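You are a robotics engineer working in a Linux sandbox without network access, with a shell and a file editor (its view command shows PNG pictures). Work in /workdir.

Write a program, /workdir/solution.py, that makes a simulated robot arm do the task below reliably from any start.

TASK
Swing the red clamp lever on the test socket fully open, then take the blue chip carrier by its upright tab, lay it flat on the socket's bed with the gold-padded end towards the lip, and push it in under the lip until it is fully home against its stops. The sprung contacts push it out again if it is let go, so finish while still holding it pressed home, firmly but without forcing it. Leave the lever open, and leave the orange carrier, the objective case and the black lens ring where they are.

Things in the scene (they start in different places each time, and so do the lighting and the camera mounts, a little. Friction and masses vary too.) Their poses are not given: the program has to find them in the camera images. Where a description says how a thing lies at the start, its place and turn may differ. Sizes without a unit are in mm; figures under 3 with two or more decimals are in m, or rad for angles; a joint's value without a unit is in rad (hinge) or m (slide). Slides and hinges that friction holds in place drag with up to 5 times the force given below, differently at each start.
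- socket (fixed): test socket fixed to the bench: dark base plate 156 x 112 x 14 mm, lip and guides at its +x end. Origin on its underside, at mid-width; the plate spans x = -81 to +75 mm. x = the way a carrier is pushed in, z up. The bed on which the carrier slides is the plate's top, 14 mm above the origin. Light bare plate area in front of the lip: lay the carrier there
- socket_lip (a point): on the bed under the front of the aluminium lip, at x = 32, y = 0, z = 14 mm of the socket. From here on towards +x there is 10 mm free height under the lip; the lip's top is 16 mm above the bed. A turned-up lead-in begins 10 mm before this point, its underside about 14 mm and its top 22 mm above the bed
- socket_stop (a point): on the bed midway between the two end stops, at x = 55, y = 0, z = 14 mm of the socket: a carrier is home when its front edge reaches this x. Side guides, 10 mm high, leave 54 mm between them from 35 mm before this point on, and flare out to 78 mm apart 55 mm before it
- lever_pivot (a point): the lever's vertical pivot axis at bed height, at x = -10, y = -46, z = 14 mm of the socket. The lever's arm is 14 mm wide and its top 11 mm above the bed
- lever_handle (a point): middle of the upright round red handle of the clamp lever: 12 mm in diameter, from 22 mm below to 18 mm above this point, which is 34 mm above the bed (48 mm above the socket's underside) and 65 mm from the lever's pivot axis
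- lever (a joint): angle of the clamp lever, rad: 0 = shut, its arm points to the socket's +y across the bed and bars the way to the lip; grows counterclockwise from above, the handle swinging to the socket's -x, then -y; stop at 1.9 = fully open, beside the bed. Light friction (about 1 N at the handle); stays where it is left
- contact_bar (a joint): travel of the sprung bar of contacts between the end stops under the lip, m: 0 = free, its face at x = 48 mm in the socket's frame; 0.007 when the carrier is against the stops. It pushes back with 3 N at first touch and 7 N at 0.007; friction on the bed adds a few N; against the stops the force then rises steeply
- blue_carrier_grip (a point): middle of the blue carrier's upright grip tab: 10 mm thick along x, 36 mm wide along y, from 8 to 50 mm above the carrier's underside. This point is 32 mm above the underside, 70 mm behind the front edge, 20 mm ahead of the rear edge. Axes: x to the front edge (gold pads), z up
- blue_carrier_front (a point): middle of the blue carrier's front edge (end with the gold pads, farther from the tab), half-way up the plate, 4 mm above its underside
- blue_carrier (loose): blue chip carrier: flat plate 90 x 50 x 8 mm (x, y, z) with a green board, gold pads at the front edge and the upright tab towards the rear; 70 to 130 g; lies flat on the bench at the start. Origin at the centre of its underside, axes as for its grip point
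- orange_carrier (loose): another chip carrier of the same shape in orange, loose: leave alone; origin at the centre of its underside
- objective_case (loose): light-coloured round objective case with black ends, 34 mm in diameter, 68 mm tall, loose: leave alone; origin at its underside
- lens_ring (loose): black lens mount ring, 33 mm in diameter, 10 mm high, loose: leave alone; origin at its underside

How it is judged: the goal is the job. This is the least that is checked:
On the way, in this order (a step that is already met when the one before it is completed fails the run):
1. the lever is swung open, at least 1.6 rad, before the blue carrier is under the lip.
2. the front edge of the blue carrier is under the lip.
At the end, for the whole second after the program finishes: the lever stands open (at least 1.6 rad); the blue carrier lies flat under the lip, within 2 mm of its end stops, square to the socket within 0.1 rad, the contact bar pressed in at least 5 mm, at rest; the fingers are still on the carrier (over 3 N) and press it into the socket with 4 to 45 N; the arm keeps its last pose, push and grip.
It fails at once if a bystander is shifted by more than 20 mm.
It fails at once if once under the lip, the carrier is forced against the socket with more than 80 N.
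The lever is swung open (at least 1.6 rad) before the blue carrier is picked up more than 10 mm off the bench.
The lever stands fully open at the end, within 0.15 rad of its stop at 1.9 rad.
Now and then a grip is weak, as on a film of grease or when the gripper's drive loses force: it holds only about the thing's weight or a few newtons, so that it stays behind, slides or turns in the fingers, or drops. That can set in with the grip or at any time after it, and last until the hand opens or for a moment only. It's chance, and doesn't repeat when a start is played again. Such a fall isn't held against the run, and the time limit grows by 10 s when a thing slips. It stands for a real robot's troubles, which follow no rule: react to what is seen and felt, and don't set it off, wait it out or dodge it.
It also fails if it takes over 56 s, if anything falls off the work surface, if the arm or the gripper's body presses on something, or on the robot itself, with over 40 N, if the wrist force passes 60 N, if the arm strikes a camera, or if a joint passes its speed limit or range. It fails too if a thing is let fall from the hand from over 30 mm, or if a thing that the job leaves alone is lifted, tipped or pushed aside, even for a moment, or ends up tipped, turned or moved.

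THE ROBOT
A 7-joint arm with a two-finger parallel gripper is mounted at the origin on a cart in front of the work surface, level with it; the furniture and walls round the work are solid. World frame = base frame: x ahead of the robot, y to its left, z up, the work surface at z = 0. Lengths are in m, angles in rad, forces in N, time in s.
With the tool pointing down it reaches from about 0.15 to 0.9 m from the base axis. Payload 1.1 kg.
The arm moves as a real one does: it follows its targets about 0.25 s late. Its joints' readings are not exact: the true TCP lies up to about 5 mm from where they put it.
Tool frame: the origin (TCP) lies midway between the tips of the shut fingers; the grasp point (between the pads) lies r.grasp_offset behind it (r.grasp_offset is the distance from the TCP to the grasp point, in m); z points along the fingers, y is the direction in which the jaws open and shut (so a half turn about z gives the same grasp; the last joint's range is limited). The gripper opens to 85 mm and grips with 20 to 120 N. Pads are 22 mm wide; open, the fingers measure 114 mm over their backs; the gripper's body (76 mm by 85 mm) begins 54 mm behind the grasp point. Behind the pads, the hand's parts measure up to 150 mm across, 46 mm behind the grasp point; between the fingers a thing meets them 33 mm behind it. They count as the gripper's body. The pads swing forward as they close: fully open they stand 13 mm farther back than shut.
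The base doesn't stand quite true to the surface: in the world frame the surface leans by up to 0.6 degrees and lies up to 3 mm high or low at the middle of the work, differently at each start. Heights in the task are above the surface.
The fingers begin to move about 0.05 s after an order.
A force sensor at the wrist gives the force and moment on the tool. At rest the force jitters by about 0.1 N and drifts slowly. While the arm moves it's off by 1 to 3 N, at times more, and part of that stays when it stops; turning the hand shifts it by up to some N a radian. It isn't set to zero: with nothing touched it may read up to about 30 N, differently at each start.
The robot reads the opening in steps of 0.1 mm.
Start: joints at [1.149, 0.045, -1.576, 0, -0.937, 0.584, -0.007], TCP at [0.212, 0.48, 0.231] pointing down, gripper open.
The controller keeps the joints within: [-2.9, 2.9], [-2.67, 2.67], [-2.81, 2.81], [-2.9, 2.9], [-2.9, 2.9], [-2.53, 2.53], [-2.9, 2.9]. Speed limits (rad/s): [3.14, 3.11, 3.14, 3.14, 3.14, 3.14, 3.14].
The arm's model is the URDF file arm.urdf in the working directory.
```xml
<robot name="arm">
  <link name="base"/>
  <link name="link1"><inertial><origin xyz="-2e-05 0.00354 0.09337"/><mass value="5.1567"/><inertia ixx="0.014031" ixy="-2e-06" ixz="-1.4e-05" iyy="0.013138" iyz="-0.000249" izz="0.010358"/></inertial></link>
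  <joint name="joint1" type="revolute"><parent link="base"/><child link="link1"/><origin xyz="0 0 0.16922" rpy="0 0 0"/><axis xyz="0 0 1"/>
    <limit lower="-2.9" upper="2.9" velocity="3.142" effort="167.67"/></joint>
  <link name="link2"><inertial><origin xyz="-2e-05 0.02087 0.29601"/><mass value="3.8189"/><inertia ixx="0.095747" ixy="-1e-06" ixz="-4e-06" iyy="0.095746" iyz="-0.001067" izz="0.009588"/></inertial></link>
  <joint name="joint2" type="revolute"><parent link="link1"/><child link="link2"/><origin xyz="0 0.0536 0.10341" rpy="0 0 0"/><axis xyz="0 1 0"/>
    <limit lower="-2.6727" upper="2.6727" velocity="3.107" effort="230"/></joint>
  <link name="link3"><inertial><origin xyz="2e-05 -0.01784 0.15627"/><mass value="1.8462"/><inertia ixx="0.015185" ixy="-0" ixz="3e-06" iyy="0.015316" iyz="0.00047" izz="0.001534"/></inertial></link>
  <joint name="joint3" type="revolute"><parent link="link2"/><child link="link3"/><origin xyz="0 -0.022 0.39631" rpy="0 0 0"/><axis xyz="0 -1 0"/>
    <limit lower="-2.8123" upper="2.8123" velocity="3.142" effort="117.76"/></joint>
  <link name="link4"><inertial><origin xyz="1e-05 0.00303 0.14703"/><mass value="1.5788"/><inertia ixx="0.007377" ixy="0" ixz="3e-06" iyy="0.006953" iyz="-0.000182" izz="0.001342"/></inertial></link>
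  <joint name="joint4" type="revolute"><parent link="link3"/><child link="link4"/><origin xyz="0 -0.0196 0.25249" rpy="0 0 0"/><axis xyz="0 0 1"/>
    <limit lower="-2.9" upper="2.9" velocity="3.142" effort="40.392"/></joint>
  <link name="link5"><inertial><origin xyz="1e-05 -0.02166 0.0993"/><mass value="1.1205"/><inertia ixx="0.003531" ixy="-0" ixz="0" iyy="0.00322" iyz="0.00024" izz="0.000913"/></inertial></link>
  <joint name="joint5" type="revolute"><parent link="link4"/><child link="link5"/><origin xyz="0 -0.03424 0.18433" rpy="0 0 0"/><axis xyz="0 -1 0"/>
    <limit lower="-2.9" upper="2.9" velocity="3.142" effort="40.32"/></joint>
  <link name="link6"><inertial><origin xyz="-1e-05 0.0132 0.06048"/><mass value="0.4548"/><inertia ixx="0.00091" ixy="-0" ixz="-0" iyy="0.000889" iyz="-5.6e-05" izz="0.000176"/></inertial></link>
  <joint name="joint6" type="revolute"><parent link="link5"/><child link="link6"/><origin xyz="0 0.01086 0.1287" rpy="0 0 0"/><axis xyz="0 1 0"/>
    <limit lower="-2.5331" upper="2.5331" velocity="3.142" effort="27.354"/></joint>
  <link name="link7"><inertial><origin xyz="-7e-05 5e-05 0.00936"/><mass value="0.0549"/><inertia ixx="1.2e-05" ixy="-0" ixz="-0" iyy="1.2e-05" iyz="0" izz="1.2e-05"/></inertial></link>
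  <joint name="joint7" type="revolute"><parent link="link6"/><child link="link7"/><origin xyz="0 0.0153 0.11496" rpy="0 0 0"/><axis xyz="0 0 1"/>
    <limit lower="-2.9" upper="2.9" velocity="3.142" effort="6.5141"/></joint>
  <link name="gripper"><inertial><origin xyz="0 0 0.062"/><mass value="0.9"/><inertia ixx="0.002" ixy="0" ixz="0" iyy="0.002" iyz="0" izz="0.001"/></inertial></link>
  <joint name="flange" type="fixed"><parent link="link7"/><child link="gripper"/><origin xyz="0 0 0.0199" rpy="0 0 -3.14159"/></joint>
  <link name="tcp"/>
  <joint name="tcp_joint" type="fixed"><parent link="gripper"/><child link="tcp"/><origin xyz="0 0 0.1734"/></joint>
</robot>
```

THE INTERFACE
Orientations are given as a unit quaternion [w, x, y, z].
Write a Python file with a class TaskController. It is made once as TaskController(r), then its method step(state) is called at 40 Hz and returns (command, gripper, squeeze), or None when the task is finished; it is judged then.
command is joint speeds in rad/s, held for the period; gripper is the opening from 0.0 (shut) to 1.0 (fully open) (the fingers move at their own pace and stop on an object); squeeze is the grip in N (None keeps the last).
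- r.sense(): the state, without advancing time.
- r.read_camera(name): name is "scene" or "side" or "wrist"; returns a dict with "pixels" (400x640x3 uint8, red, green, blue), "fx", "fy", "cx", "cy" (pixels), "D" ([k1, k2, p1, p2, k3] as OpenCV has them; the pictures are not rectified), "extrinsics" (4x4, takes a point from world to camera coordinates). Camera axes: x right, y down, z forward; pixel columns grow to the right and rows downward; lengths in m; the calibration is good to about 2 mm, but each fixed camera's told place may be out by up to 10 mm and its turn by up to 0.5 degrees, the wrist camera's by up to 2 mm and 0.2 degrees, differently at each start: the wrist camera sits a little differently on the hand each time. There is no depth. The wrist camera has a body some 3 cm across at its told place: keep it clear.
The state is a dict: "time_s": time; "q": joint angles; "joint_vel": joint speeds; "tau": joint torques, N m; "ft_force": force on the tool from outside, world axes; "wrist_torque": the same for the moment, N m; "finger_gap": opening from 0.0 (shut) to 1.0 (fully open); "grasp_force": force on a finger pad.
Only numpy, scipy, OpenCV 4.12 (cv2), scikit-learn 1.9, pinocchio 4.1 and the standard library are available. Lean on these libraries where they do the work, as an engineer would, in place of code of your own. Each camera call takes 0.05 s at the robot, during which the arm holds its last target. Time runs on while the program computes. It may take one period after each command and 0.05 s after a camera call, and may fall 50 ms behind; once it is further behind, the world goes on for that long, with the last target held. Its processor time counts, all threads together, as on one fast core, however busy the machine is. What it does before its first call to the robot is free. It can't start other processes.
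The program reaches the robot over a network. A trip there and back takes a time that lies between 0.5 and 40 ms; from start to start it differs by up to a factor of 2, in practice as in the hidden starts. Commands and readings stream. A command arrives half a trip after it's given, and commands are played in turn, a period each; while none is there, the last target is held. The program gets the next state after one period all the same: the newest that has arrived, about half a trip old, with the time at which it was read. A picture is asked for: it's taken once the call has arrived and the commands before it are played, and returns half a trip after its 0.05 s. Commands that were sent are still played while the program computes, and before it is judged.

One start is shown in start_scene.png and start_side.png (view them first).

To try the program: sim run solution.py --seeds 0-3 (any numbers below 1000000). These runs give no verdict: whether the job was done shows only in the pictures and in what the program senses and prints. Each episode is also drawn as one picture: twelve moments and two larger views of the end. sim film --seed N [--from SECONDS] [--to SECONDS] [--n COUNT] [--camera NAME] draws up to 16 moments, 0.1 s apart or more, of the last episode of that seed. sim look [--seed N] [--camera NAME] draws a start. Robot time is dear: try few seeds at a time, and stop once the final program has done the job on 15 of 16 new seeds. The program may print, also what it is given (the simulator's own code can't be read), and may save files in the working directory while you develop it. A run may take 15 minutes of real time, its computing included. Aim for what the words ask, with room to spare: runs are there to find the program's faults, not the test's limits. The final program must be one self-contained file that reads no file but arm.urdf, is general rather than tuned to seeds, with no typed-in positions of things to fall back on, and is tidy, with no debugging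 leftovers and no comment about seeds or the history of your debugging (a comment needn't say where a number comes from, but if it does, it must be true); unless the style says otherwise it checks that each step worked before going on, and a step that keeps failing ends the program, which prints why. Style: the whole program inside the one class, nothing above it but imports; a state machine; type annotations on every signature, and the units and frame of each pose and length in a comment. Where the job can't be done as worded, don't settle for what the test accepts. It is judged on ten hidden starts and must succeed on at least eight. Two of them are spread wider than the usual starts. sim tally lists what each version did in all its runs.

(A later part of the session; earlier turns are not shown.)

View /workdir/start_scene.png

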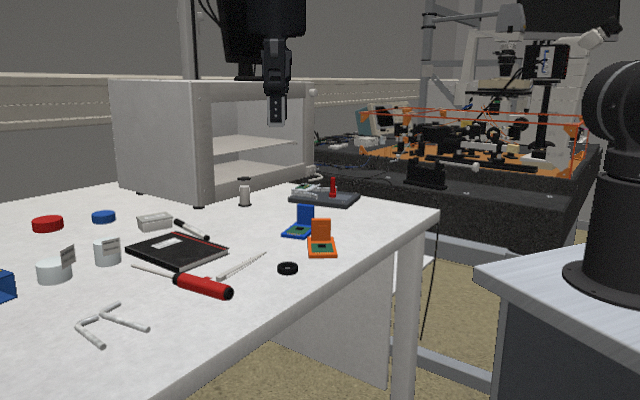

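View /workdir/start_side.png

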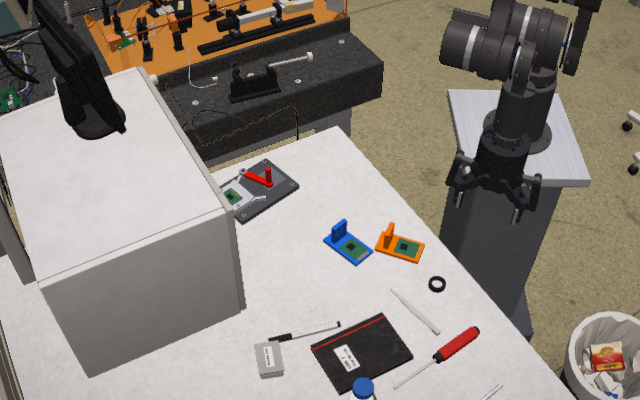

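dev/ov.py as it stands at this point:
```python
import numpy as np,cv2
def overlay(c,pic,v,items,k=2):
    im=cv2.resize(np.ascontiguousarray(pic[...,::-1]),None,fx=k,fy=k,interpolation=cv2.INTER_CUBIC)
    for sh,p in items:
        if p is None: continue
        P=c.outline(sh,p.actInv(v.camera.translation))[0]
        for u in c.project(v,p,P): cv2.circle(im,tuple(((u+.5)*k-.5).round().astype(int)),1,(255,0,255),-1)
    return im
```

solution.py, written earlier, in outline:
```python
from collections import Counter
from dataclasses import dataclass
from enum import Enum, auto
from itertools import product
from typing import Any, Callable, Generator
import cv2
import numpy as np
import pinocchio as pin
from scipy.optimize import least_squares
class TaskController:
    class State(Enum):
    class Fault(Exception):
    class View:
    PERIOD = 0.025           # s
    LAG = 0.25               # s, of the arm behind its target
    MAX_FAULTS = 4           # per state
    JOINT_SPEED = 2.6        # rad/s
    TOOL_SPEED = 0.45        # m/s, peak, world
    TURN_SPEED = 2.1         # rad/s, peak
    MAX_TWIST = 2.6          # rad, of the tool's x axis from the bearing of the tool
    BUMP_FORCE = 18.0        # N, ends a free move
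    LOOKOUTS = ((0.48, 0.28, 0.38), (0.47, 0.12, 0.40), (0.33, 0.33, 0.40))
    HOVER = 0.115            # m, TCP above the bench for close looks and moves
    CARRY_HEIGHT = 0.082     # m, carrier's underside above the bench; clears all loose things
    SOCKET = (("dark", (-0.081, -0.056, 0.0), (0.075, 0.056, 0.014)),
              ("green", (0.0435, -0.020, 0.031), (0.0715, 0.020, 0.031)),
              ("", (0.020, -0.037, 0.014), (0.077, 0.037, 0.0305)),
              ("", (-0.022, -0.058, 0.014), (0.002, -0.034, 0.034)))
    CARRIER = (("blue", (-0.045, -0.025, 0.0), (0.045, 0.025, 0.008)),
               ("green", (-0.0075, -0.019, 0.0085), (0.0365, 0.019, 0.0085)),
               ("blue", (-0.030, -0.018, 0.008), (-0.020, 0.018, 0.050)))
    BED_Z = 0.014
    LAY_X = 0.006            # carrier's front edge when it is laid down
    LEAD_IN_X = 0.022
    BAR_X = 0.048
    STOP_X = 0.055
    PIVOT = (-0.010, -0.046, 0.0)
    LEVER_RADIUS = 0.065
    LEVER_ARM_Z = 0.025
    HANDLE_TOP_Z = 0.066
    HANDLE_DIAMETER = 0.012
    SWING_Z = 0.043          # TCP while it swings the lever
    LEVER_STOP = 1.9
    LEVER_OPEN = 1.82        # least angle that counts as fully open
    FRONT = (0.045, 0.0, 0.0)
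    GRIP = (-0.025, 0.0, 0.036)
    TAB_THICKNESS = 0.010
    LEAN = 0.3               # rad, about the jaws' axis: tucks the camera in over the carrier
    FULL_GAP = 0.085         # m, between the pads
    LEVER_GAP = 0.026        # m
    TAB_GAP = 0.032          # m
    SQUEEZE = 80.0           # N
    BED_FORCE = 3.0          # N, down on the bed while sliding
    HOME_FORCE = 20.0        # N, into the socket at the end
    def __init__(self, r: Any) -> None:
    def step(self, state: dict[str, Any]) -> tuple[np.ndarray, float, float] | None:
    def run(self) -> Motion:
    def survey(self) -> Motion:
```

```bash
cd /workdir; cat > dev/wrap.txt <<'E'

import pickle, time
_Base = TaskController
class TaskController(_Base):
    def __init__(self, r):
        super().__init__(r); self.L=[]; self.P=[]; self.F=[]; self.name=''; self.stamp=time.time_ns()
        for n in 'survey measure_socket swing_lever check_lever measure_carrier grasp lift carry lay slide press verify let_go'.split():
            setattr(self,n,self.wrapped(n,getattr(self,n)))
    def wrapped(self,n,f):
        def g():
            self.name=n
            return (yield from f())
        return g
    def prepare(self,pic,tool):
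        self.P.append((self.name,self.sensed['time_s'],pic,tool.homogeneous.copy())); return super().prepare(pic,tool)
    def fit(self,v,sh,p,fr):
        o=super().fit(v,sh,p,fr); self.F.append((len(self.P)-1,sh is self.SOCKET,p.homogeneous.copy(),fr,o[0].homogeneous.copy(),o[1])); return o
    def step(self,st):
        o=super().step(st)
        self.L.append(dict(st,name=self.name,front=self.front_edge(),goal=self.front_edge(self.goal),f=self.socket_force(),gap=self.gap,tool=self.socket.actInv(self.tool_pose(st['q'])).translation.copy()))
        if o is None or (st['time_s']>54 and len(self.L)%40==0):
            pickle.dump((self.L,self.P,self.F),open(f'/workdir/dev/r_{self.stamp}.pkl','wb'))
        return o
E
cat > dev/run.sh <<'E'
cd /workdir; cat solution.py dev/wrap.txt $2 > dev/cur.py; sim run dev/cur.py --seeds $1
E
cat > dev/show.py <<'E'
import sys,glob,pickle,numpy as np,cv2,types
sys.path[:0]=['.','dev']
from solution import *; from ov import *
np.set_printoptions(precision=1,suppress=True,floatmode='fixed',linewidth=170)
c=TaskController(types.SimpleNamespace(grasp_offset=.0187))
L,P,F=pickle.load(open(sorted(glob.glob('dev/r_*.pkl'))[int(sys.argv[1])],'rb'))
names=sys.argv[2].split(',') if len(sys.argv)>2 else []; n=int(sys.argv[3]) if len(sys.argv)>3 else 4
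last=None
for i,l in enumerate(L):
    if l['name']!=last: print('==',l['name'],round(l['time_s'],2)); last=l['name']
    if l['name'] in names and i%n==0: print(f"{l['time_s']:.2f}",'tool',l['tool']*1e3,'front',l['front']*1e3,'goal',l['goal']*1e3,'f',l['f'],f"gap {l['finger_gap']*85:.1f} g {l['grasp_force']:.0f}")
o=[]
for i,(nm,t,pic,T) in enumerate(P):
    v=c.prepare(pic,pin.SE3(T)); it={}
    for f in F:
        if f[0]==i and f[3]!='xyzRPY': it[f[1]]=f
    for f in it.values(): print(nm,f[1],f[3],round(f[5],2),f[4][:3,3]*1e3,'intool',(np.linalg.inv(T)@f[4])[:3,3]*1e3,pin.log3(f[2][:3,:3].T@f[4][:3,:3])*1e3)
    im=overlay(c,pic['pixels'],v,[(c.SOCKET if k else c.CARRIER,pin.SE3(f[4])) for k,f in it.items()],1)
    cv2.putText(im,f'{nm} {t:.1f}',(5,390),0,.6,(0,255,255),2); o.append(im)
while len(o)%3: o.append(o[0]*0)
cv2.imwrite('dev/m.png',np.vstack([np.hstack(o[i:i+3]) for i in range(0,len(o),3)]))
E
bash dev/run.sh 8; python3 dev/show.py -1 swing_lever,grasp,lay,slide,press 5
```

View /workdir/dev/m.png

```text
seed 8: stopped at 56.00 s: out of time (56.0 s, 1.24 s of it while the program computed)
  peaks (forces smoothed over 0.04 s; joint_speed as a share of its limit): {'wrist_N': 36.71, 'joint_speed': 0.78}
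  printed:
    [  3.7 s] socket at [ 0.4663  0.1467 -0.0037] m, lever at 0.30 rad
    [ 11.3 s] lever open at 1.91 rad
    [ 12.8 s] carrier at [ 0.432   0.3358 -0.0024] m, tilt 0.00 rad
    [ 20.1 s] laid down, front edge at [ 0.0077 -0.0003  0.0177] m in the socket
    [ 29.6 s] PRESS failed: the stops are not felt
    [ 34.3 s] carrier at [0.4684 0.1483 0.0108] m, tilt 0.00 rad
    [ 38.8 s] laid down, front edge at [ 0.0505 -0.0013  0.0201] m in the socket
    [ 45.8 s] PRESS failed: the stops are not felt
    [ 50.4 s] carrier at [0.4531 0.1342 0.011 ] m, tilt 0.00 rad
    [ 54.1 s] laid down, front edge at [ 0.0303 -0.0004  0.0161] m in the socket
seed 8 drawn, picture: /workdir/pics/film_4_8.png
1 run
== survey 0.0
== measure_socket 1.73
== swing_lever 3.67
3.94 tool [ -9.2  -6.0 113.3] front [ -9.4 -49.0 126.6] goal [-11.0 -45.8 118.9] f [ 0.0 -0.1 -0.3] gap 79.4 g 0
4.07 tool [ -9.5  -5.5 111.4] front [ -8.7 -48.6 124.3] goal [-13.2 -38.0 102.7] f [0.8 0.4 0.3] gap 62.4 g 0
4.19 tool [-14.7  -0.1 103.4] front [-11.2 -43.8 113.7] goal [-15.3 -29.6  87.5] f [-0.4  0.0 -0.2] gap 43.8 g 0
4.32 tool [-21.7   6.1  94.4] front [-14.3 -37.9 100.8] goal [-15.9 -26.9  83.0] f [ 0.3 -0.5 -0.0] gap 26.3 g 0
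4.44 tool [-27.9  11.3  85.7] front [-17.3 -32.3  88.6] goal [-15.9 -26.9  83.0] f [-0.6 -0.5 -0.2] gap 26.0 g 0
4.57 tool [-29.3  13.6  82.3] front [-17.1 -29.7  83.6] goal [-15.9 -26.9  83.0] f [-0.1 -0.3  0.0] gap 26.0 g 0
4.69 tool [-29.4  15.0  81.6] front [-16.4 -28.1  82.2] goal [-15.9 -26.9  80.7] f [-0.2  0.1 -0.3] gap 26.0 g 0
4.82 tool [-28.8  15.7  82.1] front [-15.5 -27.3  82.4] goal [-15.9 -26.9  72.3] f [ 0.1  0.3 -0.1] gap 26.0 g 0
4.94 tool [-28.9  16.0  80.1] front [-15.6 -26.9  80.2] goal [-15.9 -26.9  60.6] f [-0.4  0.7  0.2] gap 26.0 g 0
5.07 tool [-27.1  15.1  74.0] front [-13.7 -27.9  74.2] goal [-15.9 -26.9  49.7] f [-0.3  0.4 -0.2] gap 26.0 g 0
5.19 tool [-28.0  15.5  62.7] front [-14.6 -27.5  62.8] goal [-15.9 -26.9  43.6] f [-0.5  0.1 -0.2] gap 26.0 g 0
5.32 tool [-28.9  15.9  52.5] front [-15.6 -27.1  52.5] goal [-15.9 -26.9  43.0] f [-0.5  0.6 -0.4] gap 26.0 g 0
5.44 tool [-29.1  16.0  46.8] front [-15.8 -27.0  46.8] goal [-15.9 -26.9  43.0] f [-0.3  0.1 -0.5] gap 26.0 g 0
5.57 tool [-28.7  15.8  44.9] front [-15.4 -27.2  45.0] goal [-16.0 -26.9  43.0] f [0.1 0.1 0.1] gap 26.0 g 0
5.69 tool [-28.5  15.7  44.3] front [-15.1 -27.3  44.4] goal [-16.6 -27.1  43.0] f [0.1 0.0 0.1] gap 26.0 g 0
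5.82 tool [-29.4  15.5  43.4] front [-15.4 -27.3  43.5] goal [-17.5 -27.5  43.0] f [ 0.5 -0.0  0.2] gap 26.0 g 0
5.94 tool [-31.7  15.1  41.8] front [-16.5 -27.2  41.8] goal [-18.8 -28.1  43.0] f [ 0.0 -0.0  0.3] gap 26.0 g 0
6.07 tool [-34.9  14.0  41.3] front [-17.7 -27.5  41.2] goal [-20.4 -28.9  43.0] f [-0.6  0.1 -0.2] gap 26.0 g 0
6.19 tool [-38.7  12.2  41.4] front [-18.6 -28.1  41.3] goal [-22.1 -30.1  43.0] f [ 2.4  1.9 -0.2] gap 26.0 g 1
6.32 tool [-43.1   9.8  41.4] front [-19.7 -28.7  41.3] goal [-23.9 -31.6  43.0] f [ 2.8  1.5 -1.6] gap 26.0 g 1
6.44 tool [-48.5   6.3  41.4] front [-21.3 -29.6  41.2] goal [-25.6 -33.5  43.0] f [ 0.9  2.7 -0.2] gap 26.0 g 1
6.57 tool [-54.1   1.8  41.3] front [-23.1 -30.7  41.2] goal [-27.1 -35.7  43.0] f [0.4 4.1 1.1] gap 26.0 g 2
6.69 tool [-59.7  -4.0  41.2] front [-24.8 -32.5  41.1] goal [-28.4 -38.1  43.0] f [0.4 3.8 0.1] gap 26.0 g 2
6.82 tool [-64.7 -10.8  41.2] front [-26.5 -34.5  41.0] goal [-29.3 -40.6  43.0] f [-1.1  3.7  1.0] gap 26.0 g 2
6.94 tool [-69.0 -18.2  41.1] front [-28.0 -36.6  41.0] goal [-29.8 -43.1  43.0] f [-1.2  3.9  1.4] gap 26.0 g 1
7.07 tool [-72.3 -25.9  41.3] front [-29.2 -38.9  41.3] goal [-30.0 -45.5  43.0] f [ 1.0  1.6 -2.9] gap 26.0 g 1
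7.19 tool [-74.4 -33.7  41.3] front [-30.1 -41.1  41.3] goal [-29.9 -47.6  43.0] f [ 1.0  1.9 -1.0] gap 26.0 g 1
7.32 tool [-75.6 -41.1  41.2] front [-30.7 -43.2  41.3] goal [-29.7 -49.4  43.0] f [ 1.1  1.0 -1.5] gap 26.0 g 1
7.44 tool [-75.9 -47.8  41.2] front [-31.0 -45.1  41.2] goal [-29.4 -50.9  43.0] f [-0.6  2.3 -0.1] gap 26.0 g 1
7.57 tool [-75.6 -53.6  41.2] front [-31.1 -46.8  41.2] goal [-29.1 -52.0  43.0] f [-0.4  1.9  1.1] gap 26.0 g 1
7.69 tool [-74.9 -58.3  41.2] front [-31.1 -48.2  41.2] goal [-28.9 -52.6  43.0] f [-1.2  1.6  1.1] gap 26.0 g 1
7.82 tool [-74.3 -61.8  41.1] front [-31.0 -49.2  41.1] goal [-28.8 -52.8  43.0] f [-1.0  1.7  2.1] gap 26.0 g 1
7.94 tool [-73.7 -64.0  41.2] front [-31.0 -49.9  41.2] goal [-28.8 -52.8  43.0] f [-2.0  1.5  0.0] gap 26.0 g 1
8.07 tool [-73.2 -65.2  41.6] front [-30.7 -50.4  41.5] goal [-28.8 -52.8  43.0] f [-2.8  1.6 -1.8] gap 26.0 g 1
8.19 tool [-71.9 -66.4  42.4] front [-29.5 -51.3  42.4] goal [-28.8 -52.9  43.0] f [-3.5  1.3 -1.3] gap 26.0 g 1
8.32 tool [-71.0 -67.3  43.0] front [-28.6 -52.1  43.1] goal [-28.7 -53.1  43.0] f [-2.7  1.6 -1.6] gap 26.0 g 1
8.44 tool [-70.5 -68.3  43.3] front [-28.3 -52.8  43.4] goal [-28.6 -53.4  43.0] f [-2.5  1.5 -1.9] gap 26.0 g 1
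8.57 tool [-70.1 -69.4  43.5] front [-28.1 -53.3  43.5] goal [-28.5 -53.7  43.0] f [-2.7  1.5 -2.1] gap 26.0 g 1
8.69 tool [-69.8 -70.4  43.6] front [-27.9 -53.7  43.6] goal [-28.3 -54.0  43.0] f [-2.2  1.2 -1.9] gap 26.0 g 1
8.82 tool [-69.4 -71.3  43.6] front [-27.8 -54.1  43.6] goal [-28.2 -54.2  43.0] f [-1.9  1.6 -2.4] gap 26.0 g 1
8.94 tool [-69.0 -72.2  43.6] front [-27.7 -54.3  43.6] goal [-28.1 -54.5  43.0] f [-1.8  1.3 -2.4] gap 26.0 g 1
9.07 tool [-68.6 -73.1  43.6] front [-27.6 -54.6  43.6] goal [-28.0 -54.8  43.0] f [-1.9  1.2 -2.1] gap 26.0 g 1
9.19 tool [-68.3 -74.0  43.6] front [-27.5 -54.9  43.6] goal [-27.8 -55.1  43.0] f [-1.9  1.6 -2.5] gap 26.0 g 1
9.32 tool [-67.8 -74.9  43.6] front [-27.4 -55.2  43.6] goal [-27.7 -55.3  43.0] f [-1.7  1.3 -2.1] gap 26.0 g 1
9.44 tool [-67.8 -75.1  43.5] front [-27.6 -54.7  43.5] goal [-27.6 -55.6  43.0] f [ 0.5  7.1 -1.5] gap 26.0 g 3
9.57 tool [-67.6 -75.1  43.4] front [-27.8 -54.2  43.4] goal [-27.4 -55.8  43.0] f [ 1.8 11.2  0.1] gap 26.0 g 5
9.69 tool [-67.5 -75.1  43.4] front [-28.0 -53.6  43.3] goal [-27.6 -55.4  43.0] f [-0.7  1.2  1.1] gap 26.0 g 5
9.82 tool [-67.4 -75.1  43.3] front [-28.0 -53.4  43.3] goal [-28.0 -54.5  43.0] f [-0.9  1.3  1.7] gap 26.0 g 6
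9.94 tool [-67.6 -75.1  43.3] front [-27.7 -54.3  43.3] goal [-28.4 -53.9  43.0] f [-5.7 -2.4  3.6] gap 26.0 g 5
== check_lever 9.99
== measure_carrier 11.24
== grasp 12.77
13.22 tool [ 92.7 139.2 116.0] front [124.7 201.7  97.9] goal [123.9 201.9  85.6] f [-0.2  0.2 -0.2] gap 79.4 g 0
13.34 tool [ 94.8 139.2 114.9] front [126.8 201.8  97.0] goal [123.8 202.1  61.8] f [0.3 0.3 0.6] gap 62.4 g 0
13.47 tool [ 95.6 139.3 102.8] front [127.5 201.8  84.9] goal [123.8 202.3  46.7] f [-0.3  0.6  0.7] gap 43.8 g 0
13.59 tool [ 93.1 139.3  82.9] front [124.9 202.0  64.8] goal [123.8 202.3  46.2] f [ 0.5 -0.1 -0.2] gap 32.0 g 0
13.72 tool [ 91.7 139.4  70.5] front [123.3 202.1  52.3] goal [123.8 202.3  46.2] f [-0.2  0.5 -0.9] gap 32.0 g 0
13.84 tool [ 92.6 139.5  67.1] front [124.2 202.2  49.0] goal [123.8 202.3  44.5] f [ 0.1 -0.2  0.2] gap 32.0 g 0
13.97 tool [ 93.3 139.6  66.1] front [125.0 202.2  48.1] goal [123.8 202.3  35.0] f [-0.1 -0.2  0.4] gap 32.0 g 0
14.09 tool [ 93.7 139.6  62.3] front [125.4 202.3  44.3] goal [123.8 202.3  20.8] f [-0.0  0.5  0.1] gap 32.0 g 0
14.22 tool [ 93.5 139.6  52.9] front [125.2 202.2  34.9] goal [123.8 202.3   7.8] f [ 0.5 -0.6  0.7] gap 32.0 g 0
14.34 tool [ 92.9 139.5  40.1] front [124.5 202.2  22.0] goal [123.8 202.3   1.4] f [ 0.0 -0.3  0.5] gap 32.0 g 0
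14.47 tool [ 92.2 139.5  28.8] front [123.8 202.2  10.6] goal [123.8 202.3   1.2] f [ 0.4 -0.1 -0.2] gap 32.0 g 0
14.59 tool [ 92.2 139.5  22.9] front [123.8 202.2   4.7] goal [123.8 202.3   1.2] f [ 0.2 -0.1  0.0] gap 32.0 g 0
14.72 tool [ 92.8 139.5  21.3] front [124.5 202.2   3.2] goal [123.8 202.3   1.2] f [ 0.0 -0.3 -0.0] gap 32.0 g 0
14.84 tool [ 93.1 139.6  20.9] front [124.8 202.3   2.8] goal [123.8 202.3   1.2] f [-0.2 -0.1 -0.1] gap 32.0 g 0
14.97 tool [ 93.1 139.6  20.5] front [124.7 202.3   2.5] goal [123.8 202.3   1.2] f [-0.1 -0.2  0.1] gap 32.0 g 0
15.09 tool [ 93.0 139.6  20.3] front [124.6 202.3   2.2] goal [123.8 202.3   1.2] f [ 0.0 -0.3 -0.1] gap 26.1 g 0
15.22 tool [ 93.3 139.5  20.4] front [124.9 202.2   2.3] goal [123.8 202.3   1.2] f [ 1.4 -0.5  2.7] gap 9.0 g 80
15.34 tool [ 93.4 139.6  20.4] front [125.1 202.3   2.3] goal [123.8 202.3   1.2] f [-0.4 -0.3  3.2] gap 9.0 g 80
15.47 tool [ 93.4 139.6  20.3] front [125.0 202.3   2.3] goal [123.8 202.3   1.2] f [-0.4 -0.4  3.1] gap 9.0 g 80
15.59 tool [ 93.4 139.6  20.4] front [125.1 202.3   2.3] goal [123.8 202.3   1.2] f [-0.5 -0.3  3.0] gap 9.0 g 80
== lift 15.69
== carry 16.48
== lay 18.77
18.88 tool [-63.9  -6.3  63.5] front [ 6.9 -0.0 46.4] goal [ 6.1  0.1 42.8] f [-0.1  0.1  0.0] gap 9.0 g 79
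19.00 tool [-63.8  -6.4  62.8] front [ 7.0 -0.1 45.7] goal [ 6.4  0.0 32.7] f [-0.3  0.1  0.5] gap 9.0 g 79
19.12 tool [-63.3  -6.7  58.9] front [ 7.5 -0.5 41.8] goal [ 6.7  0.0 21.5] f [-0.2  0.0  0.7] gap 9.0 g 79
19.25 tool [-63.7  -7.0  50.0] front [ 7.1 -0.8 32.9] goal [ 6.8  0.0 18.0] f [ 0.2  0.4 -0.1] gap 9.0 g 79
19.38 tool [-64.5  -7.2  41.4] front [ 6.3 -1.0 24.1] goal [ 6.8  0.0 18.0] f [ 0.4 -0.5 -0.1] gap 9.0 g 79
19.50 tool [-64.4  -7.2  37.6] front [ 6.4 -1.1 20.3] goal [ 6.8  0.0 18.0] f [-0.0  0.0 -0.3] gap 9.0 g 79
19.62 tool [-63.6  -6.9  36.7] front [ 7.2 -0.8 19.5] goal [ 6.8  0.0 18.0] f [-0.0  0.4  0.1] gap 9.0 g 79
19.75 tool [-63.2  -6.7  36.4] front [ 7.6 -0.5 19.2] goal [ 6.8  0.0 17.5] f [-0.2 -0.1 -0.2] gap 9.0 g 79
19.88 tool [-63.1  -6.6  36.0] front [ 7.7 -0.3 18.9] goal [ 6.8  0.0 16.9] f [-0.2 -0.1 -0.1] gap 9.0 g 79
20.00 tool [-63.2  -6.5  35.5] front [ 7.6 -0.2 18.3] goal [ 6.8  0.0 16.2] f [-0.2 -0.1 -0.2] gap 9.0 g 79
20.12 tool [-63.2  -6.5  34.9] front [ 7.6 -0.2 17.7] goal [ 6.8  0.0 16.6] f [-0.9 -0.0  3.1] gap 9.0 g 80
== slide 20.15
20.25 tool [-62.8  -6.7  34.9] front [ 8.0 -0.5 17.7] goal [ 9.3 -0.0 16.7] f [-1.3  0.1  6.1] gap 9.0 g 80
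20.38 tool [-62.5  -6.9  34.7] front [ 8.3 -0.6 17.6] goal [11.8 -0.0 16.9] f [-3.5  1.1 20.1] gap 9.0 g 82
20.50 tool [-61.2  -7.2  34.8] front [ 9.6 -0.8 17.6] goal [14.3 -0.0 17.2] f [-3.7  0.4 19.8] gap 9.0 g 82
20.62 tool [-59.1  -7.2  34.8] front [11.7 -0.9 17.6] goal [16.8 -0.0 17.5] f [-3.1 -0.3 17.6] gap 9.0 g 82
20.75 tool [-56.8  -7.2  34.8] front [14.0 -0.8 17.7] goal [19.3 -0.0 17.7] f [-2.9 -0.1 15.6] gap 9.0 g 82
20.88 tool [-54.6  -7.1  34.8] front [16.2 -0.8 17.7] goal [21.8 -0.0 17.9] f [-2.5 -0.3 13.9] gap 9.0 g 82
21.00 tool [-52.3  -7.1  34.8] front [18.5 -0.7 17.6] goal [24.3 -0.0 18.1] f [-2.7 -0.4 12.2] gap 9.0 g 81
21.12 tool [-49.9  -7.0  34.8] front [20.9 -0.7 17.6] goal [26.8 -0.0 18.3] f [-2.4 -0.1 10.7] gap 9.0 g 81
21.25 tool [-47.5  -7.0  34.8] front [23.3 -0.6 17.6] goal [29.3 -0.0 18.4] f [-2.1 -0.5  9.6] gap 9.0 g 81
21.38 tool [-45.1  -7.0  34.9] front [25.7 -0.6 17.7] goal [31.8 -0.0 18.5] f [-1.8 -0.2  8.4] gap 9.0 g 81
21.50 tool [-42.7  -7.0  34.9] front [28.0 -0.6 17.6] goal [34.3 -0.0 18.6] f [-2.0 -0.5  7.5] gap 9.0 g 81
21.62 tool [-40.3  -6.9  34.9] front [30.5 -0.5 17.6] goal [36.8 -0.0 18.7] f [-1.5 -0.3  6.7] gap 9.0 g 80
21.75 tool [-37.9  -6.9  34.9] front [32.9 -0.5 17.6] goal [39.3 -0.0 18.8] f [-1.6 -0.4  6.2] gap 9.0 g 80
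21.88 tool [-35.4  -6.9  34.9] front [35.4 -0.5 17.6] goal [41.4 -0.0 18.8] f [-1.6  0.0  6.0] gap 9.0 g 80
22.00 tool [-33.1  -7.0  35.0] front [37.7 -0.5 17.7] goal [43.1 -0.0 18.8] f [-0.4 -0.3  1.0] gap 9.0 g 80
22.12 tool [-30.6  -6.8  35.3] front [40.1 -0.4 18.0] goal [44.6 -0.0 18.8] f [-0.5 -0.3 -0.4] gap 9.0 g 79
22.25 tool [-28.1  -6.6  35.9] front [42.7 -0.3 18.6] goal [45.7 -0.0 18.7] f [-0.2 -0.2 -0.3] gap 9.0 g 79
22.38 tool [-26.6  -6.4  36.0] front [44.1 -0.2 18.7] goal [46.7 -0.0 18.6] f [-0.5 -0.4 -1.7] gap 9.0 g 79
22.50 tool [-25.4  -6.4  36.1] front [45.4 -0.1 18.8] goal [47.5 -0.0 18.5] f [-0.3 -0.2 -2.3] gap 9.0 g 79
== press 22.62
22.62 tool [-24.2  -6.3  36.1] front [46.5 -0.1 18.9] goal [48.2 -0.0 18.4] f [-0.5 -0.2 -2.4] gap 9.0 g 79
22.75 tool [-23.2  -6.3  36.1] front [47.6 -0.1 18.9] goal [48.6 -0.0 18.3] f [-0.8 -0.3 -2.8] gap 9.0 g 79
22.88 tool [-22.9  -6.4  36.1] front [47.8 -0.2 18.8] goal [49.1 -0.0 18.3] f [-3.5  0.5 -0.2] gap 9.0 g 79
23.00 tool [-22.4  -6.4  36.1] front [48.4 -0.2 18.8] goal [49.5 -0.0 18.2] f [-3.7  0.5  0.1] gap 9.0 g 80
23.12 tool [-21.8  -6.4  36.1] front [49.0 -0.2 18.8] goal [49.9 -0.0 18.1] f [-4.0  0.6  0.6] gap 9.0 g 80
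23.25 tool [-21.3  -6.4  36.0] front [49.5 -0.2 18.7] goal [50.3 -0.0 18.1] f [-4.2  0.5  0.6] gap 9.0 g 80
23.38 tool [-20.8  -6.4  36.0] front [49.9 -0.2 18.7] goal [50.7 -0.0 18.1] f [-4.6  0.3  0.7] gap 9.0 g 80
23.50 tool [-20.3  -6.4  36.0] front [50.5 -0.2 18.7] goal [51.0 -0.0 18.0] f [-4.6 -0.1  0.6] gap 9.0 g 80
23.62 tool [-19.9  -6.4  35.9] front [50.9 -0.2 18.6] goal [51.4 -0.0 18.0] f [-5.2 -0.0  0.8] gap 9.0 g 80
23.75 tool [-19.4  -6.4  35.9] front [51.3 -0.2 18.6] goal [51.8 -0.0 17.9] f [-5.3 -0.2  1.1] gap 9.0 g 80
23.88 tool [-19.2  -6.4  35.8] front [51.6 -0.1 18.5] goal [52.1 -0.0 17.9] f [-5.6 -0.2  1.0] gap 9.0 g 80
24.00 tool [-18.9  -6.4  35.7] front [51.8 -0.2 18.5] goal [52.5 -0.0 17.9] f [-5.8 -0.2  1.1] gap 9.0 g 80
24.12 tool [-18.7  -6.4  35.6] front [52.1 -0.2 18.3] goal [52.9 -0.0 17.8] f [-5.8 -0.3  1.2] gap 9.0 g 80
24.25 tool [-18.4  -6.4  35.6] front [52.3 -0.2 18.3] goal [53.2 -0.0 17.8] f [-5.9 -0.1  1.0] gap 9.0 g 80
24.38 tool [-18.2  -6.4  35.5] front [52.6 -0.2 18.2] goal [53.6 -0.0 17.8] f [-6.1 -0.1  1.0] gap 9.0 g 80
24.50 tool [-18.0  -6.4  35.4] front [52.8 -0.2 18.1] goal [53.9 -0.0 17.7] f [-6.2 -0.1  1.2] gap 9.0 g 80
24.62 tool [-17.7  -6.4  35.4] front [53.1 -0.2 18.0] goal [54.3 -0.0 17.7] f [-6.1 -0.2  1.2] gap 9.0 g 80
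24.75 tool [-17.5  -6.4  35.3] front [53.2 -0.2 17.9] goal [54.6 -0.0 17.7] f [-6.5 -0.2  1.2] gap 9.0 g 80
24.88 tool [-17.3  -6.4  35.3] front [53.5 -0.2 17.9] goal [54.9 -0.0 17.6] f [-6.6 -0.3  1.5] gap 9.0 g 80
25.00 tool [-16.9  -6.4  35.2] front [53.8 -0.2 17.8] goal [55.3 -0.0 17.6] f [-6.6 -0.1  1.8] gap 9.0 g 80
25.12 tool [-16.7  -6.4  35.2] front [54.0 -0.2 17.8] goal [55.6 -0.0 17.6] f [-6.9  0.0  2.0] gap 9.0 g 80
25.25 tool [-16.4  -6.4  35.2] front [54.3 -0.2 17.8] goal [55.9 -0.0 17.6] f [-7.0  0.1  2.4] gap 9.0 g 80
25.38 tool [-16.2  -6.4  35.2] front [54.5 -0.3 17.8] goal [56.2 -0.0 17.6] f [-7.3  0.2  2.7] gap 9.0 g 80
25.50 tool [-16.1  -6.4  35.2] front [54.7 -0.3 17.7] goal [56.5 -0.0 17.6] f [-8.1  0.4  3.7] gap 9.0 g 80
25.62 tool [-16.1  -6.5  35.2] front [54.6 -0.3 17.7] goal [56.8 -0.0 17.6] f [-9.2  0.6  4.7] gap 9.0 g 80
25.75 tool [-16.1  -6.5  35.2] front [54.6 -0.4 17.6] goal [57.1 -0.0 17.6] f [-10.2   0.9   5.8] gap 9.0 g 80
25.88 tool [-16.1  -6.5  35.2] front [54.6 -0.4 17.6] goal [57.3 -0.0 17.7] f [-10.9   1.1   6.5] gap 9.0 g 80
< truncated lines 153-194 >
...-5.9  75.3] front [48.9 -0.9 57.4] goal [47.6 -0.5 34.0] f [-0.3  0.5  1.1] gap 32.0 g 0
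35.46 tool [-21.2  -5.9  66.0] front [48.9 -0.9 48.0] goal [47.6 -0.5 21.1] f [-0.4 -0.1  0.6] gap 32.0 g 0
35.58 tool [-21.8  -5.7  53.3] front [48.3 -0.8 35.2] goal [47.6 -0.5 14.7] f [ 0.1 -0.4  0.2] gap 32.0 g 0
35.71 tool [-22.3  -5.6  42.1] front [47.7 -0.6 23.9] goal [47.6 -0.5 14.5] f [ 0.0  0.2 -0.5] gap 32.0 g 0
35.83 tool [-22.4  -5.5  36.2] front [47.6 -0.5 18.0] goal [47.6 -0.5 14.5] f [ 0.1 -0.4 -0.0] gap 32.0 g 0
35.96 tool [-21.8  -5.6  34.5] front [48.2 -0.6 16.4] goal [47.6 -0.5 14.5] f [ 0.0 -0.3  0.2] gap 32.0 g 0
36.08 tool [-21.5  -5.7  34.0] front [48.6 -0.7 16.0] goal [47.6 -0.5 14.5] f [ 0.0 -0.2  0.5] gap 32.0 g 0
36.21 tool [-21.6  -5.7  33.7] front [48.5 -0.7 15.7] goal [47.6 -0.5 14.5] f [0.0 0.1 0.5] gap 32.0 g 0
36.33 tool [-21.6  -5.7  33.4] front [48.4 -0.7 15.4] goal [47.6 -0.5 14.5] f [-0.1  0.0  0.4] gap 18.7 g 0
36.46 tool [-21.7  -5.9  33.5] front [48.4 -0.9 15.4] goal [47.6 -0.5 14.5] f [-3.0  2.5 10.6] gap 9.0 g 81
36.58 tool [-21.7  -5.9  33.5] front [48.3 -0.9 15.4] goal [47.6 -0.5 14.5] f [-3.1  2.8 10.9] gap 9.0 g 81
36.71 tool [-21.7  -5.9  33.5] front [48.3 -0.9 15.4] goal [47.6 -0.5 14.5] f [-3.2  2.8 10.9] gap 9.0 g 81
36.83 tool [-21.7  -5.9  33.5] front [48.3 -0.9 15.4] goal [47.6 -0.5 14.5] f [-3.1  2.8 10.8] gap 9.0 g 81
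== lay 36.88
37.07 tool [-21.7  -5.8  33.5] front [49.5 -0.4 19.2] goal [48.9 -0.1 18.2] f [ 0.1 -0.1 -0.0] gap 9.0 g 81
37.19 tool [-21.7  -5.9  33.5] front [49.6 -0.5 19.3] goal [49.2 -0.0 18.1] f [-0.4 -1.4 -4.7] gap 9.0 g 80
37.32 tool [-21.7  -6.0  33.6] front [49.5 -0.7 19.4] goal [49.5 -0.0 18.0] f [-1.6 -0.2  0.7] gap 9.0 g 81
37.44 tool [-21.5  -6.2  34.0] front [49.7 -0.9 19.6] goal [49.5 -0.0 18.0] f [-2.0 -0.1  3.9] gap 9.0 g 82
37.57 tool [-21.2  -6.4  34.3] front [50.0 -1.0 19.9] goal [49.5 -0.0 18.0] f [-3.4 -0.3  6.4] gap 9.0 g 82
37.69 tool [-21.0  -6.4  34.5] front [50.2 -1.1 20.0] goal [49.5 -0.0 18.0] f [-3.5 -0.2  7.1] gap 9.0 g 82
37.82 tool [-21.0  -6.4  34.5] front [50.2 -1.1 20.0] goal [49.5 -0.0 18.0] f [-3.8  0.1  7.5] gap 9.0 g 82
37.94 tool [-21.0  -6.4  34.5] front [50.2 -1.1 20.0] goal [49.5 -0.0 18.0] f [-4.0  0.3  7.8] gap 9.0 g 82
38.07 tool [-21.0  -6.4  34.5] front [50.2 -1.1 20.0] goal [49.5 -0.0 18.0] f [-3.8  0.3  7.7] gap 9.0 g 82
38.19 tool [-21.0  -6.4  34.6] front [50.3 -1.1 20.1] goal [49.5 -0.0 18.0] f [-3.8  0.2  7.7] gap 9.0 g 82
38.32 tool [-21.0  -6.4  34.6] front [50.2 -1.1 20.0] goal [49.5 -0.0 18.0] f [-3.9  0.2  7.7] gap 9.0 g 82
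38.44 tool [-21.0  -6.4  34.6] front [50.3 -1.2 20.1] goal [49.5 -0.0 17.6] f [0.0 0.1 0.1] gap 9.0 g 82
38.57 tool [-21.0  -6.4  34.5] front [50.2 -1.2 20.0] goal [49.5 -0.0 17.0] f [-0.5  0.4  1.3] gap 9.0 g 82
38.69 tool [-20.8  -6.5  34.5] front [50.4 -1.3 20.1] goal [49.5 -0.0 16.4] f [-0.4  0.2  1.9] gap 9.0 g 82
== press 38.77
38.82 tool [-20.7  -6.7  34.5] front [50.5 -1.4 20.1] goal [49.8  0.0 17.1] f [-0.9  0.5  4.4] gap 9.0 g 83
38.94 tool [-20.7  -6.7  34.5] front [50.6 -1.4 20.1] goal [50.3  0.0 17.2] f [-1.0  0.4  3.7] gap 9.0 g 83
39.07 tool [-20.7  -6.7  34.5] front [50.6 -1.4 20.0] goal [50.8  0.0 17.2] f [-1.4  0.5  4.7] gap 9.0 g 83
39.19 tool [-20.7  -6.7  34.5] front [50.5 -1.5 20.0] goal [51.2  0.0 17.3] f [-1.9  1.7  9.6] gap 9.0 g 83
39.32 tool [-20.7  -6.7  34.5] front [50.5 -1.5 19.9] goal [51.7  0.0 17.4] f [-2.3  2.1 13.3] gap 9.0 g 84
39.44 tool [-20.7  -6.7  34.5] front [50.5 -1.5 19.9] goal [52.1  0.1 17.7] f [-2.8  2.3 16.4] gap 9.0 g 84
39.57 tool [-20.7  -6.7  34.5] front [50.5 -1.4 19.8] goal [52.5  0.2 17.9] f [-3.0  2.1 16.1] gap 9.0 g 84
39.69 tool [-20.7  -6.7  34.5] front [50.5 -1.4 19.8] goal [53.0  0.2 18.1] f [-2.7  1.3 14.6] gap 9.0 g 84
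39.82 tool [-20.3  -6.8  34.5] front [50.9 -1.6 19.8] goal [53.4  0.2 18.3] f [-2.6  0.2 12.1] gap 9.0 g 84
39.94 tool [-20.1  -6.9  34.6] front [51.1 -1.6 19.8] goal [53.8  0.2 18.5] f [-2.5 -0.5 10.9] gap 9.0 g 83
40.07 tool [-20.0  -6.9  34.6] front [51.2 -1.7 19.8] goal [54.3  0.2 18.6] f [-2.6 -0.3 10.2] gap 9.0 g 83
40.19 tool [-19.9  -6.9  34.6] front [51.2 -1.7 19.8] goal [54.7  0.2 18.8] f [-3.3 -0.6  9.9] gap 9.0 g 83
40.32 tool [-19.9  -6.9  34.6] front [51.2 -1.7 19.7] goal [55.1  0.2 18.9] f [-4.0 -0.1  9.8] gap 9.0 g 83
40.44 tool [-19.4  -6.9  34.6] front [51.7 -1.7 19.7] goal [55.5  0.2 19.0] f [-3.1 -0.6  8.2] gap 9.0 g 83
40.57 tool [-19.2  -6.9  34.6] front [52.0 -1.7 19.7] goal [55.9  0.2 19.1] f [-3.2 -0.5  7.6] gap 9.0 g 83
40.69 tool [-18.8  -6.9  34.6] front [52.3 -1.7 19.7] goal [56.4  0.2 19.2] f [-3.2 -0.3  7.1] gap 9.0 g 83
40.82 tool [-18.5  -6.9  34.6] front [52.6 -1.7 19.7] goal [56.8  0.2 19.2] f [-3.3 -0.3  6.6] gap 9.0 g 83
40.94 tool [-18.3  -6.9  34.6] front [52.9 -1.7 19.7] goal [57.2  0.2 19.3] f [-3.6 -0.1  6.3] gap 9.0 g 83
41.07 tool [-17.9  -6.9  34.7] front [53.2 -1.7 19.7] goal [57.6  0.2 19.4] f [-3.6 -0.0  6.2] gap 9.0 g 83
41.19 tool [-17.7  -6.9  34.6] front [53.4 -1.7 19.6] goal [58.0  0.2 19.4] f [-3.7  0.3  5.8] gap 9.0 g 83
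41.32 tool [-17.4  -6.9  34.6] front [53.7 -1.7 19.6] goal [58.4  0.2 19.5] f [-4.0  0.4  5.5] gap 9.0 g 82
41.44 tool [-17.1  -6.9  34.7] front [54.0 -1.7 19.6] goal [58.8  0.2 19.5] f [-4.1  0.4  5.5] gap 9.0 g 82
41.57 tool [-16.9  -6.9  34.6] front [54.2 -1.7 19.6] goal [59.2  0.2 19.6] f [-4.2  0.4  5.3] gap 9.0 g 82
41.69 tool [-16.6  -6.9  34.7] front [54.5 -1.7 19.6] goal [59.6  0.2 19.6] f [-4.5  0.8  5.5] gap 9.0 g 82
41.82 tool [-16.4  -6.9  34.7] front [54.7 -1.7 19.5] goal [60.0  0.2 19.7] f [-5.4  1.1  6.0] gap 9.0 g 82
41.94 tool [-16.3  -6.9  34.7] front [54.8 -1.7 19.5] goal [60.3  0.2 19.7] f [-6.0  1.6  6.5] gap 9.0 g 83
42.07 tool [-16.3  -6.9  34.7] front [54.8 -1.7 19.5] goal [60.7  0.2 19.8] f [-7.1  2.1  7.5] gap 9.0 g 83
42.19 tool [-16.3  -6.9  34.7] front [54.8 -1.8 19.4] goal [61.0  0.3 19.9] f [-8.1  2.4  8.2] gap 9.0 g 83
42.32 tool [-16.3  -6.9  34.7] front [54.7 -1.8 19.4] goal [61.3  0.3 20.0] f [-8.8  2.3  8.6] gap 9.0 g 83
42.44 tool [-16.3  -6.9  34.8] front [54.7 -1.8 19.3] goal [61.5  0.4 20.1] f [-9.7  2.2  8.9] gap 9.0 g 83
42.57 tool [-16.3  -6.9  34.8] front [54.7 -1.8 19.3] goal [61.8  0.4 20.2] f [-10.2   2.0   9.0] gap 9.0 g 83
42.69 tool [-16.3  -6.9  34.8] front [54.7 -1.8 19.3] goal [62.0  0.5 20.3] f [-10.7   1.9   9.1] gap 9.0 g 83
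42.82 tool [-16.3  -6.9  34.9] front [54.7 -1.8 19.3] goal [62.2  0.5 20.4] f [-11.2   1.8   9.1] gap 9.0 g 83
42.94 tool [-16.3  -6.9  34.9] front [54.7 -1.8 19.3] goal [62.4  0.5 20.6] f [-11.7   1.8   8.8] gap 9.0 g 83
43.07 tool [-16.3  -6.9  34.9] front [54.7 -1.8 19.3] goal [62.6  0.5 20.7] f [-12.0   1.9   9.0] gap 9.0 g 83
43.19 tool [-16.2  -6.9  35.0] front [54.8 -1.8 19.3] goal [62.8  0.6 20.8] f [-12.4   1.9   9.0] gap 9.0 g 83
43.32 tool [-16.3  -6.9  35.0] front [54.7 -1.8 19.3] goal [63.0  0.6 20.9] f [-12.8   1.6   8.8] gap 9.0 g 83
43.44 tool [-16.2  -6.9  35.0] front [54.8 -1.8 19.3] goal [63.2  0.6 21.0] f [-12.9   1.7   8.4] gap 9.0 g 83
43.57 tool [-16.2  -6.9  35.0] front [54.8 -1.8 19.3] goal [63.4  0.6 21.1] f [-12.9   1.7   7.9] gap 9.0 g 83
43.69 tool [-16.2  -6.9  35.1] front [54.7 -1.8 19.3] goal [63.5  0.7 21.2] f [-13.3   1.8   7.9] gap 9.0 g 83
43.82 tool [-16.2  -6.9  35.1] front [54.8 -1.8 19.3] goal [63.7  0.7 21.3] f [-13.3   1.8   7.7] gap 9.0 g 83
43.94 tool [-16.2  -6.9  35.1] front [54.8 -1.8 19.3] goal [63.9  0.7 21.4] f [-13.3   1.7   7.3] gap 9.0 g 83
44.07 tool [-16.1  -6.9  35.2] front [54.8 -1.8 19.3] goal [64.0  0.7 21.4] f [-13.4   1.8   7.2] gap 9.0 g 83
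44.19 tool [-16.2  -6.9  35.2] front [54.8 -1.8 19.3] goal [64.2  0.7 21.5] f [-13.5   1.7   7.1] gap 9.0 g 83
44.32 tool [-16.2  -6.9  35.2] front [54.8 -1.8 19.3] goal [64.4  0.8 21.6] f [-13.6   1.7   6.8] gap 9.0 g 82
44.44 tool [-16.1  -6.9  35.2] front [54.8 -1.8 19.3] goal [64.5  0.8 21.7] f [-13.6   1.8   6.6] gap 9.0 g 82
44.57 tool [-16.2  -6.9  35.3] front [54.8 -1.8 19.3] goal [64.7  0.8 21.7] f [-14.0   1.8   6.6] gap 9.0 g 82
44.69 tool [-16.1  -6.9  35.3] front [54.8 -1.8 19.3] goal [64.8  0.8 21.8] f [-14.1   1.7   6.6] gap 9.0 g 82
44.82 tool [-16.1  -6.8  35.3] front [54.8 -1.8 19.3] goal [65.0  0.8 21.9] f [-14.2   1.8   6.4] gap 9.0 g 82
44.94 tool [-16.1  -6.9  35.3] front [54.8 -1.8 19.3] goal [65.1  0.9 21.9] f [-14.3   1.8   6.2] gap 9.0 g 82
45.07 tool [-16.1  -6.8  35.4] front [54.8 -1.8 19.3] goal [65.3  0.9 22.0] f [-14.2   1.8   6.1] gap 9.0 g 82
45.19 tool [-16.1  -6.8  35.4] front [54.8 -1.9 19.3] goal [65.4  0.9 22.0] f [-14.7   1.8   6.2] gap 9.0 g 82
45.32 tool [-16.1  -6.8  35.4] front [54.8 -1.9 19.3] goal [65.5  0.9 22.1] f [-14.7   1.7   6.0] gap 9.0 g 82
45.44 tool [-16.1  -6.8  35.4] front [54.8 -1.8 19.3] goal [65.7  0.9 22.2] f [-14.8   1.2   5.9] gap 9.0 g 82
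45.57 tool [-16.1  -6.8  35.5] front [54.8 -1.8 19.3] goal [65.8  0.9 22.2] f [-14.8   1.2   5.8] gap 9.0 g 82
45.69 tool [-16.1  -6.8  35.5] front [54.8 -1.9 19.3] goal [65.9  0.9 22.3] f [-15.1   1.6   6.0] gap 9.0 g 82
== let_go 45.79
== survey 47.09
== measure_carrier 48.52
== grasp 50.35
50.64 tool [-57.2  -7.1 115.8] front [12.7 -0.5 97.8] goal [14.3 -0.4 91.4] f [-0.1 -0.3 -0.1] gap 82.7 g 0
50.77 tool [-56.4  -7.2 114.7] front [13.5 -0.7 96.8] goal [20.9 -0.3 74.7] f [-0.0 -0.0  0.2] gap 65.9 g 0
50.89 tool [-52.9  -7.2 107.3] front [17.1 -0.8 89.5] goal [26.3 -0.1 61.1] f [ 0.1 -0.4  0.3] gap 47.6 g 0
51.02 tool [-48.5  -6.8  93.8] front [21.5 -0.5 75.8] goal [26.8 -0.1 59.7] f [-0.4  0.4 -0.3] gap 32.2 g 0
51.14 tool [-45.8  -6.4  83.5] front [24.1 -0.1 65.3] goal [26.8 -0.1 59.7] f [ 0.3  0.1 -0.6] gap 32.0 g 0
51.27 tool [-43.9  -6.4  80.1] front [26.1 -0.2 61.9] goal [26.8 -0.1 58.0] f [ 0.1 -0.3 -0.0] gap 32.0 g 0
51.39 tool [-42.7  -6.6  79.1] front [27.3 -0.4 61.1] goal [26.8 -0.1 48.4] f [ 0.1 -0.1  0.5] gap 32.0 g 0
51.52 tool [-41.9  -6.7  75.4] front [28.1 -0.5 57.5] goal [26.8 -0.1 34.3] f [ 0.2 -0.3  0.9] gap 32.0 g 0
51.64 tool [-41.9  -6.7  66.1] front [28.1 -0.5 48.2] goal [26.8 -0.1 21.3] f [-0.2  0.5  0.1] gap 32.0 g 0
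51.77 tool [-42.5  -6.5  53.5] front [27.5 -0.4 35.4] goal [26.8 -0.1 14.9] f [-0.0  0.1 -0.4] gap 32.0 g 0
51.89 tool [-43.0  -6.4  42.3] front [26.9 -0.2 24.1] goal [26.8 -0.1 14.7] f [ 0.2 -0.1  0.7] gap 32.0 g 0
52.02 tool [-43.1  -6.3  36.5] front [26.9 -0.1 18.3] goal [26.8 -0.1 14.7] f [-0.1 -0.0  0.1] gap 32.0 g 0
52.14 tool [-42.5  -6.4  34.7] front [27.5 -0.2 16.7] goal [26.8 -0.1 14.7] f [-0.1 -0.1  0.5] gap 32.0 g 0
52.27 tool [-42.2  -6.4  34.2] front [27.8 -0.3 16.2] goal [26.8 -0.1 14.7] f [-0.1 -0.2  0.5] gap 32.0 g 0
52.39 tool [-42.2  -6.5  33.9] front [27.8 -0.3 15.9] goal [26.8 -0.1 14.7] f [-0.1 -0.1  0.4] gap 32.0 g 0
52.52 tool [-42.3  -6.4  33.7] front [27.7 -0.2 15.6] goal [26.8 -0.1 14.7] f [ 0.3 -0.0  1.2] gap 15.0 g 1
52.64 tool [-42.0  -6.6  33.8] front [28.0 -0.4 15.8] goal [26.8 -0.1 14.7] f [-0.3  1.0  6.5] gap 9.0 g 80
52.77 tool [-42.0  -6.6  33.8] front [28.0 -0.4 15.8] goal [26.8 -0.1 14.7] f [-0.4  1.1  6.6] gap 9.0 g 80
52.89 tool [-42.0  -6.7  33.8] front [28.0 -0.5 15.8] goal [26.8 -0.1 14.7] f [-0.4  1.0  6.6] gap 9.0 g 80
53.02 tool [-42.0  -6.6  33.8] front [28.0 -0.4 15.8] goal [26.8 -0.1 14.7] f [-0.3  1.1  6.6] gap 9.0 g 80
== lay 53.04
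53.19 tool [-42.0  -6.7  33.8] front [29.0  0.2 15.9] goal [28.1  0.4 15.3] f [-0.1  0.0 -0.0] gap 9.0 g 80
53.32 tool [-42.0  -6.7  33.8] front [29.0  0.1 16.0] goal [28.6  0.2 16.3] f [ 0.1 -0.7 -3.3] gap 9.0 g 80
53.44 tool [-41.6  -6.5  34.0] front [29.4  0.0 16.2] goal [29.0  0.0 16.9] f [ 0.4 -1.3 -7.1] gap 9.0 g 79
53.57 tool [-41.7  -6.3  34.4] front [29.4  0.1 16.6] goal [29.0 -0.0 16.4] f [-0.3  0.2 -0.0] gap 9.0 g 79
53.69 tool [-41.8  -6.1  34.6] front [29.2  0.1 16.7] goal [29.0 -0.0 15.8] f [-0.2  0.0  0.1] gap 9.0 g 79
53.82 tool [-41.7  -6.1  34.5] front [29.3  0.0 16.5] goal [29.0 -0.0 15.2] f [-0.2 -0.0 -0.1] gap 9.0 g 79
53.94 tool [-41.4  -6.2  34.3] front [29.6 -0.1 16.3] goal [29.0 -0.0 14.5] f [-0.4 -0.1 -0.1] gap 9.0 g 79
54.07 tool [-41.0  -6.3  34.1] front [30.1 -0.3 16.1] goal [29.0 -0.0 13.9] f [-0.4  0.1  1.4] gap 9.0 g 79
== slide 54.14
54.19 tool [-40.6  -6.5  34.0] front [30.4 -0.5 16.1] goal [30.5 -0.0 14.7] f [-1.2  0.5  6.0] gap 9.0 g 80
54.32 tool [-40.6  -6.6  34.0] front [30.5 -0.6 16.0] goal [33.0 -0.0 14.8] f [-1.9  0.9 12.1] gap 9.0 g 81
54.44 tool [-40.4  -6.7  33.9] front [30.6 -0.7 15.9] goal [35.5  0.0 15.1] f [-3.4  1.5 20.0] gap 9.0 g 82
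54.57 tool [-38.7  -7.0  34.0] front [32.3 -1.0 15.9] goal [38.0  0.0 15.4] f [-3.5  0.2 17.8] gap 9.0 g 82
54.69 tool [-36.5  -7.0  34.0] front [34.5 -1.0 15.9] goal [40.3  0.0 15.6] f [-3.0 -0.1 15.7] gap 9.0 g 81
54.82 tool [-34.3  -6.9  34.0] front [36.7 -0.9 15.9] goal [42.2  0.0 15.9] f [-2.4  0.1 14.2] gap 9.0 g 81
54.94 tool [-32.2  -6.9  34.0] front [38.8 -0.9 15.9] goal [43.8  0.0 16.0] f [-2.3 -0.2 12.7] gap 9.0 g 81
55.07 tool [-30.4  -6.9  34.0] front [40.6 -0.9 15.9] goal [45.1  0.0 16.2] f [-2.2 -0.4 11.4] gap 9.0 g 81
55.19 tool [-28.9  -6.9  34.0] front [42.1 -0.8 15.8] goal [46.2  0.0 16.4] f [-1.9 -0.3 10.0] gap 9.0 g 80
55.32 tool [-27.6  -6.9  34.1] front [43.4 -0.8 15.9] goal [47.1  0.0 16.5] f [-1.9 -0.2  9.1] gap 9.0 g 80
55.44 tool [-26.6  -6.8  34.1] front [44.4 -0.8 15.9] goal [47.8  0.0 16.6] f [-1.8 -0.2  8.2] gap 9.0 g 80
== press 55.52
55.57 tool [-25.8  -6.8  34.1] front [45.2 -0.8 15.9] goal [48.4  0.0 16.7] f [-1.7 -0.5  7.3] gap 9.0 g 80
55.69 tool [-25.1  -6.8  34.1] front [45.9 -0.8 15.9] goal [48.8  0.0 16.7] f [-1.7 -0.4  6.9] gap 9.0 g 80
55.82 tool [-24.6  -6.8  34.1] front [46.4 -0.8 15.9] goal [49.3  0.0 16.8] f [-1.4 -0.2  6.4] gap 9.0 g 80
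survey True xyzY 1.0 [463.0 143.3  -6.2] intool [-84.3 110.7 386.7] [ 0.0 -0.0 -0.8]
survey False xyzY 1.0 [432.3 335.5  -7.1] intool [-13.5 -70.6 387.7] [ 0.0 -0.0 -0.2]
measure_socket True xyzY 0.91 [466.3 146.7  -3.7] intool [-39.6  -9.0 107.0] [0.0 0.0 5.4]
check_lever True xyzY 0.96 [465.6 143.3  -3.7] intool [ 59.6  -6.4 134.9] [ 0.0 -0.0 -4.8]
measure_carrier False xyzY 1.0 [432.0 335.8  -2.5] intool [-40.0 -25.6 108.4] [0.0 0.0 0.2]
grasp False xyzR 0.59 [431.8 337.3  -0.6] intool [-11.4 -26.0  14.6] [24.3  0.0 -0.0]
lift False xyzR 0.59 [431.0 336.5  12.0] intool [-11.6 -25.8  15.2] [-3.9  0.0 -0.0]
carry False xyzR 0.59 [437.9 121.3  42.8] intool [-11.4 -25.8  14.4] [ 3.0  0.0 -0.0]
survey False xyzY 0.64 [463.5 142.0   1.7] intool [-85.7 110.7 379.0] [0.0 0.0 0.0]
measure_carrier False xyzY 0.65 [468.4 148.3  10.6] intool [-36.6 -31.9  95.6] [0.0 0.0 0.8]
grasp False xyzR 0.41 [469.8 149.7  15.5] intool [-10.0 -26.2  11.9] [43.7 -0.0 -0.0]
survey False xyzY 0.79 [442.6 123.9   5.3] intool [-113.4  115.9  375.2] [0.0 0.0 2.6]
measure_carrier False xyzY 0.94 [453.1 134.2  11.0] intool [-35.5 -38.8  95.5] [0.0 0.0 0.2]
grasp False xyzR 0.5 [454.5 135.9  12.1] intool [-11.2 -26.0  15.4] [ 9.8 -0.0  0.0]
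```

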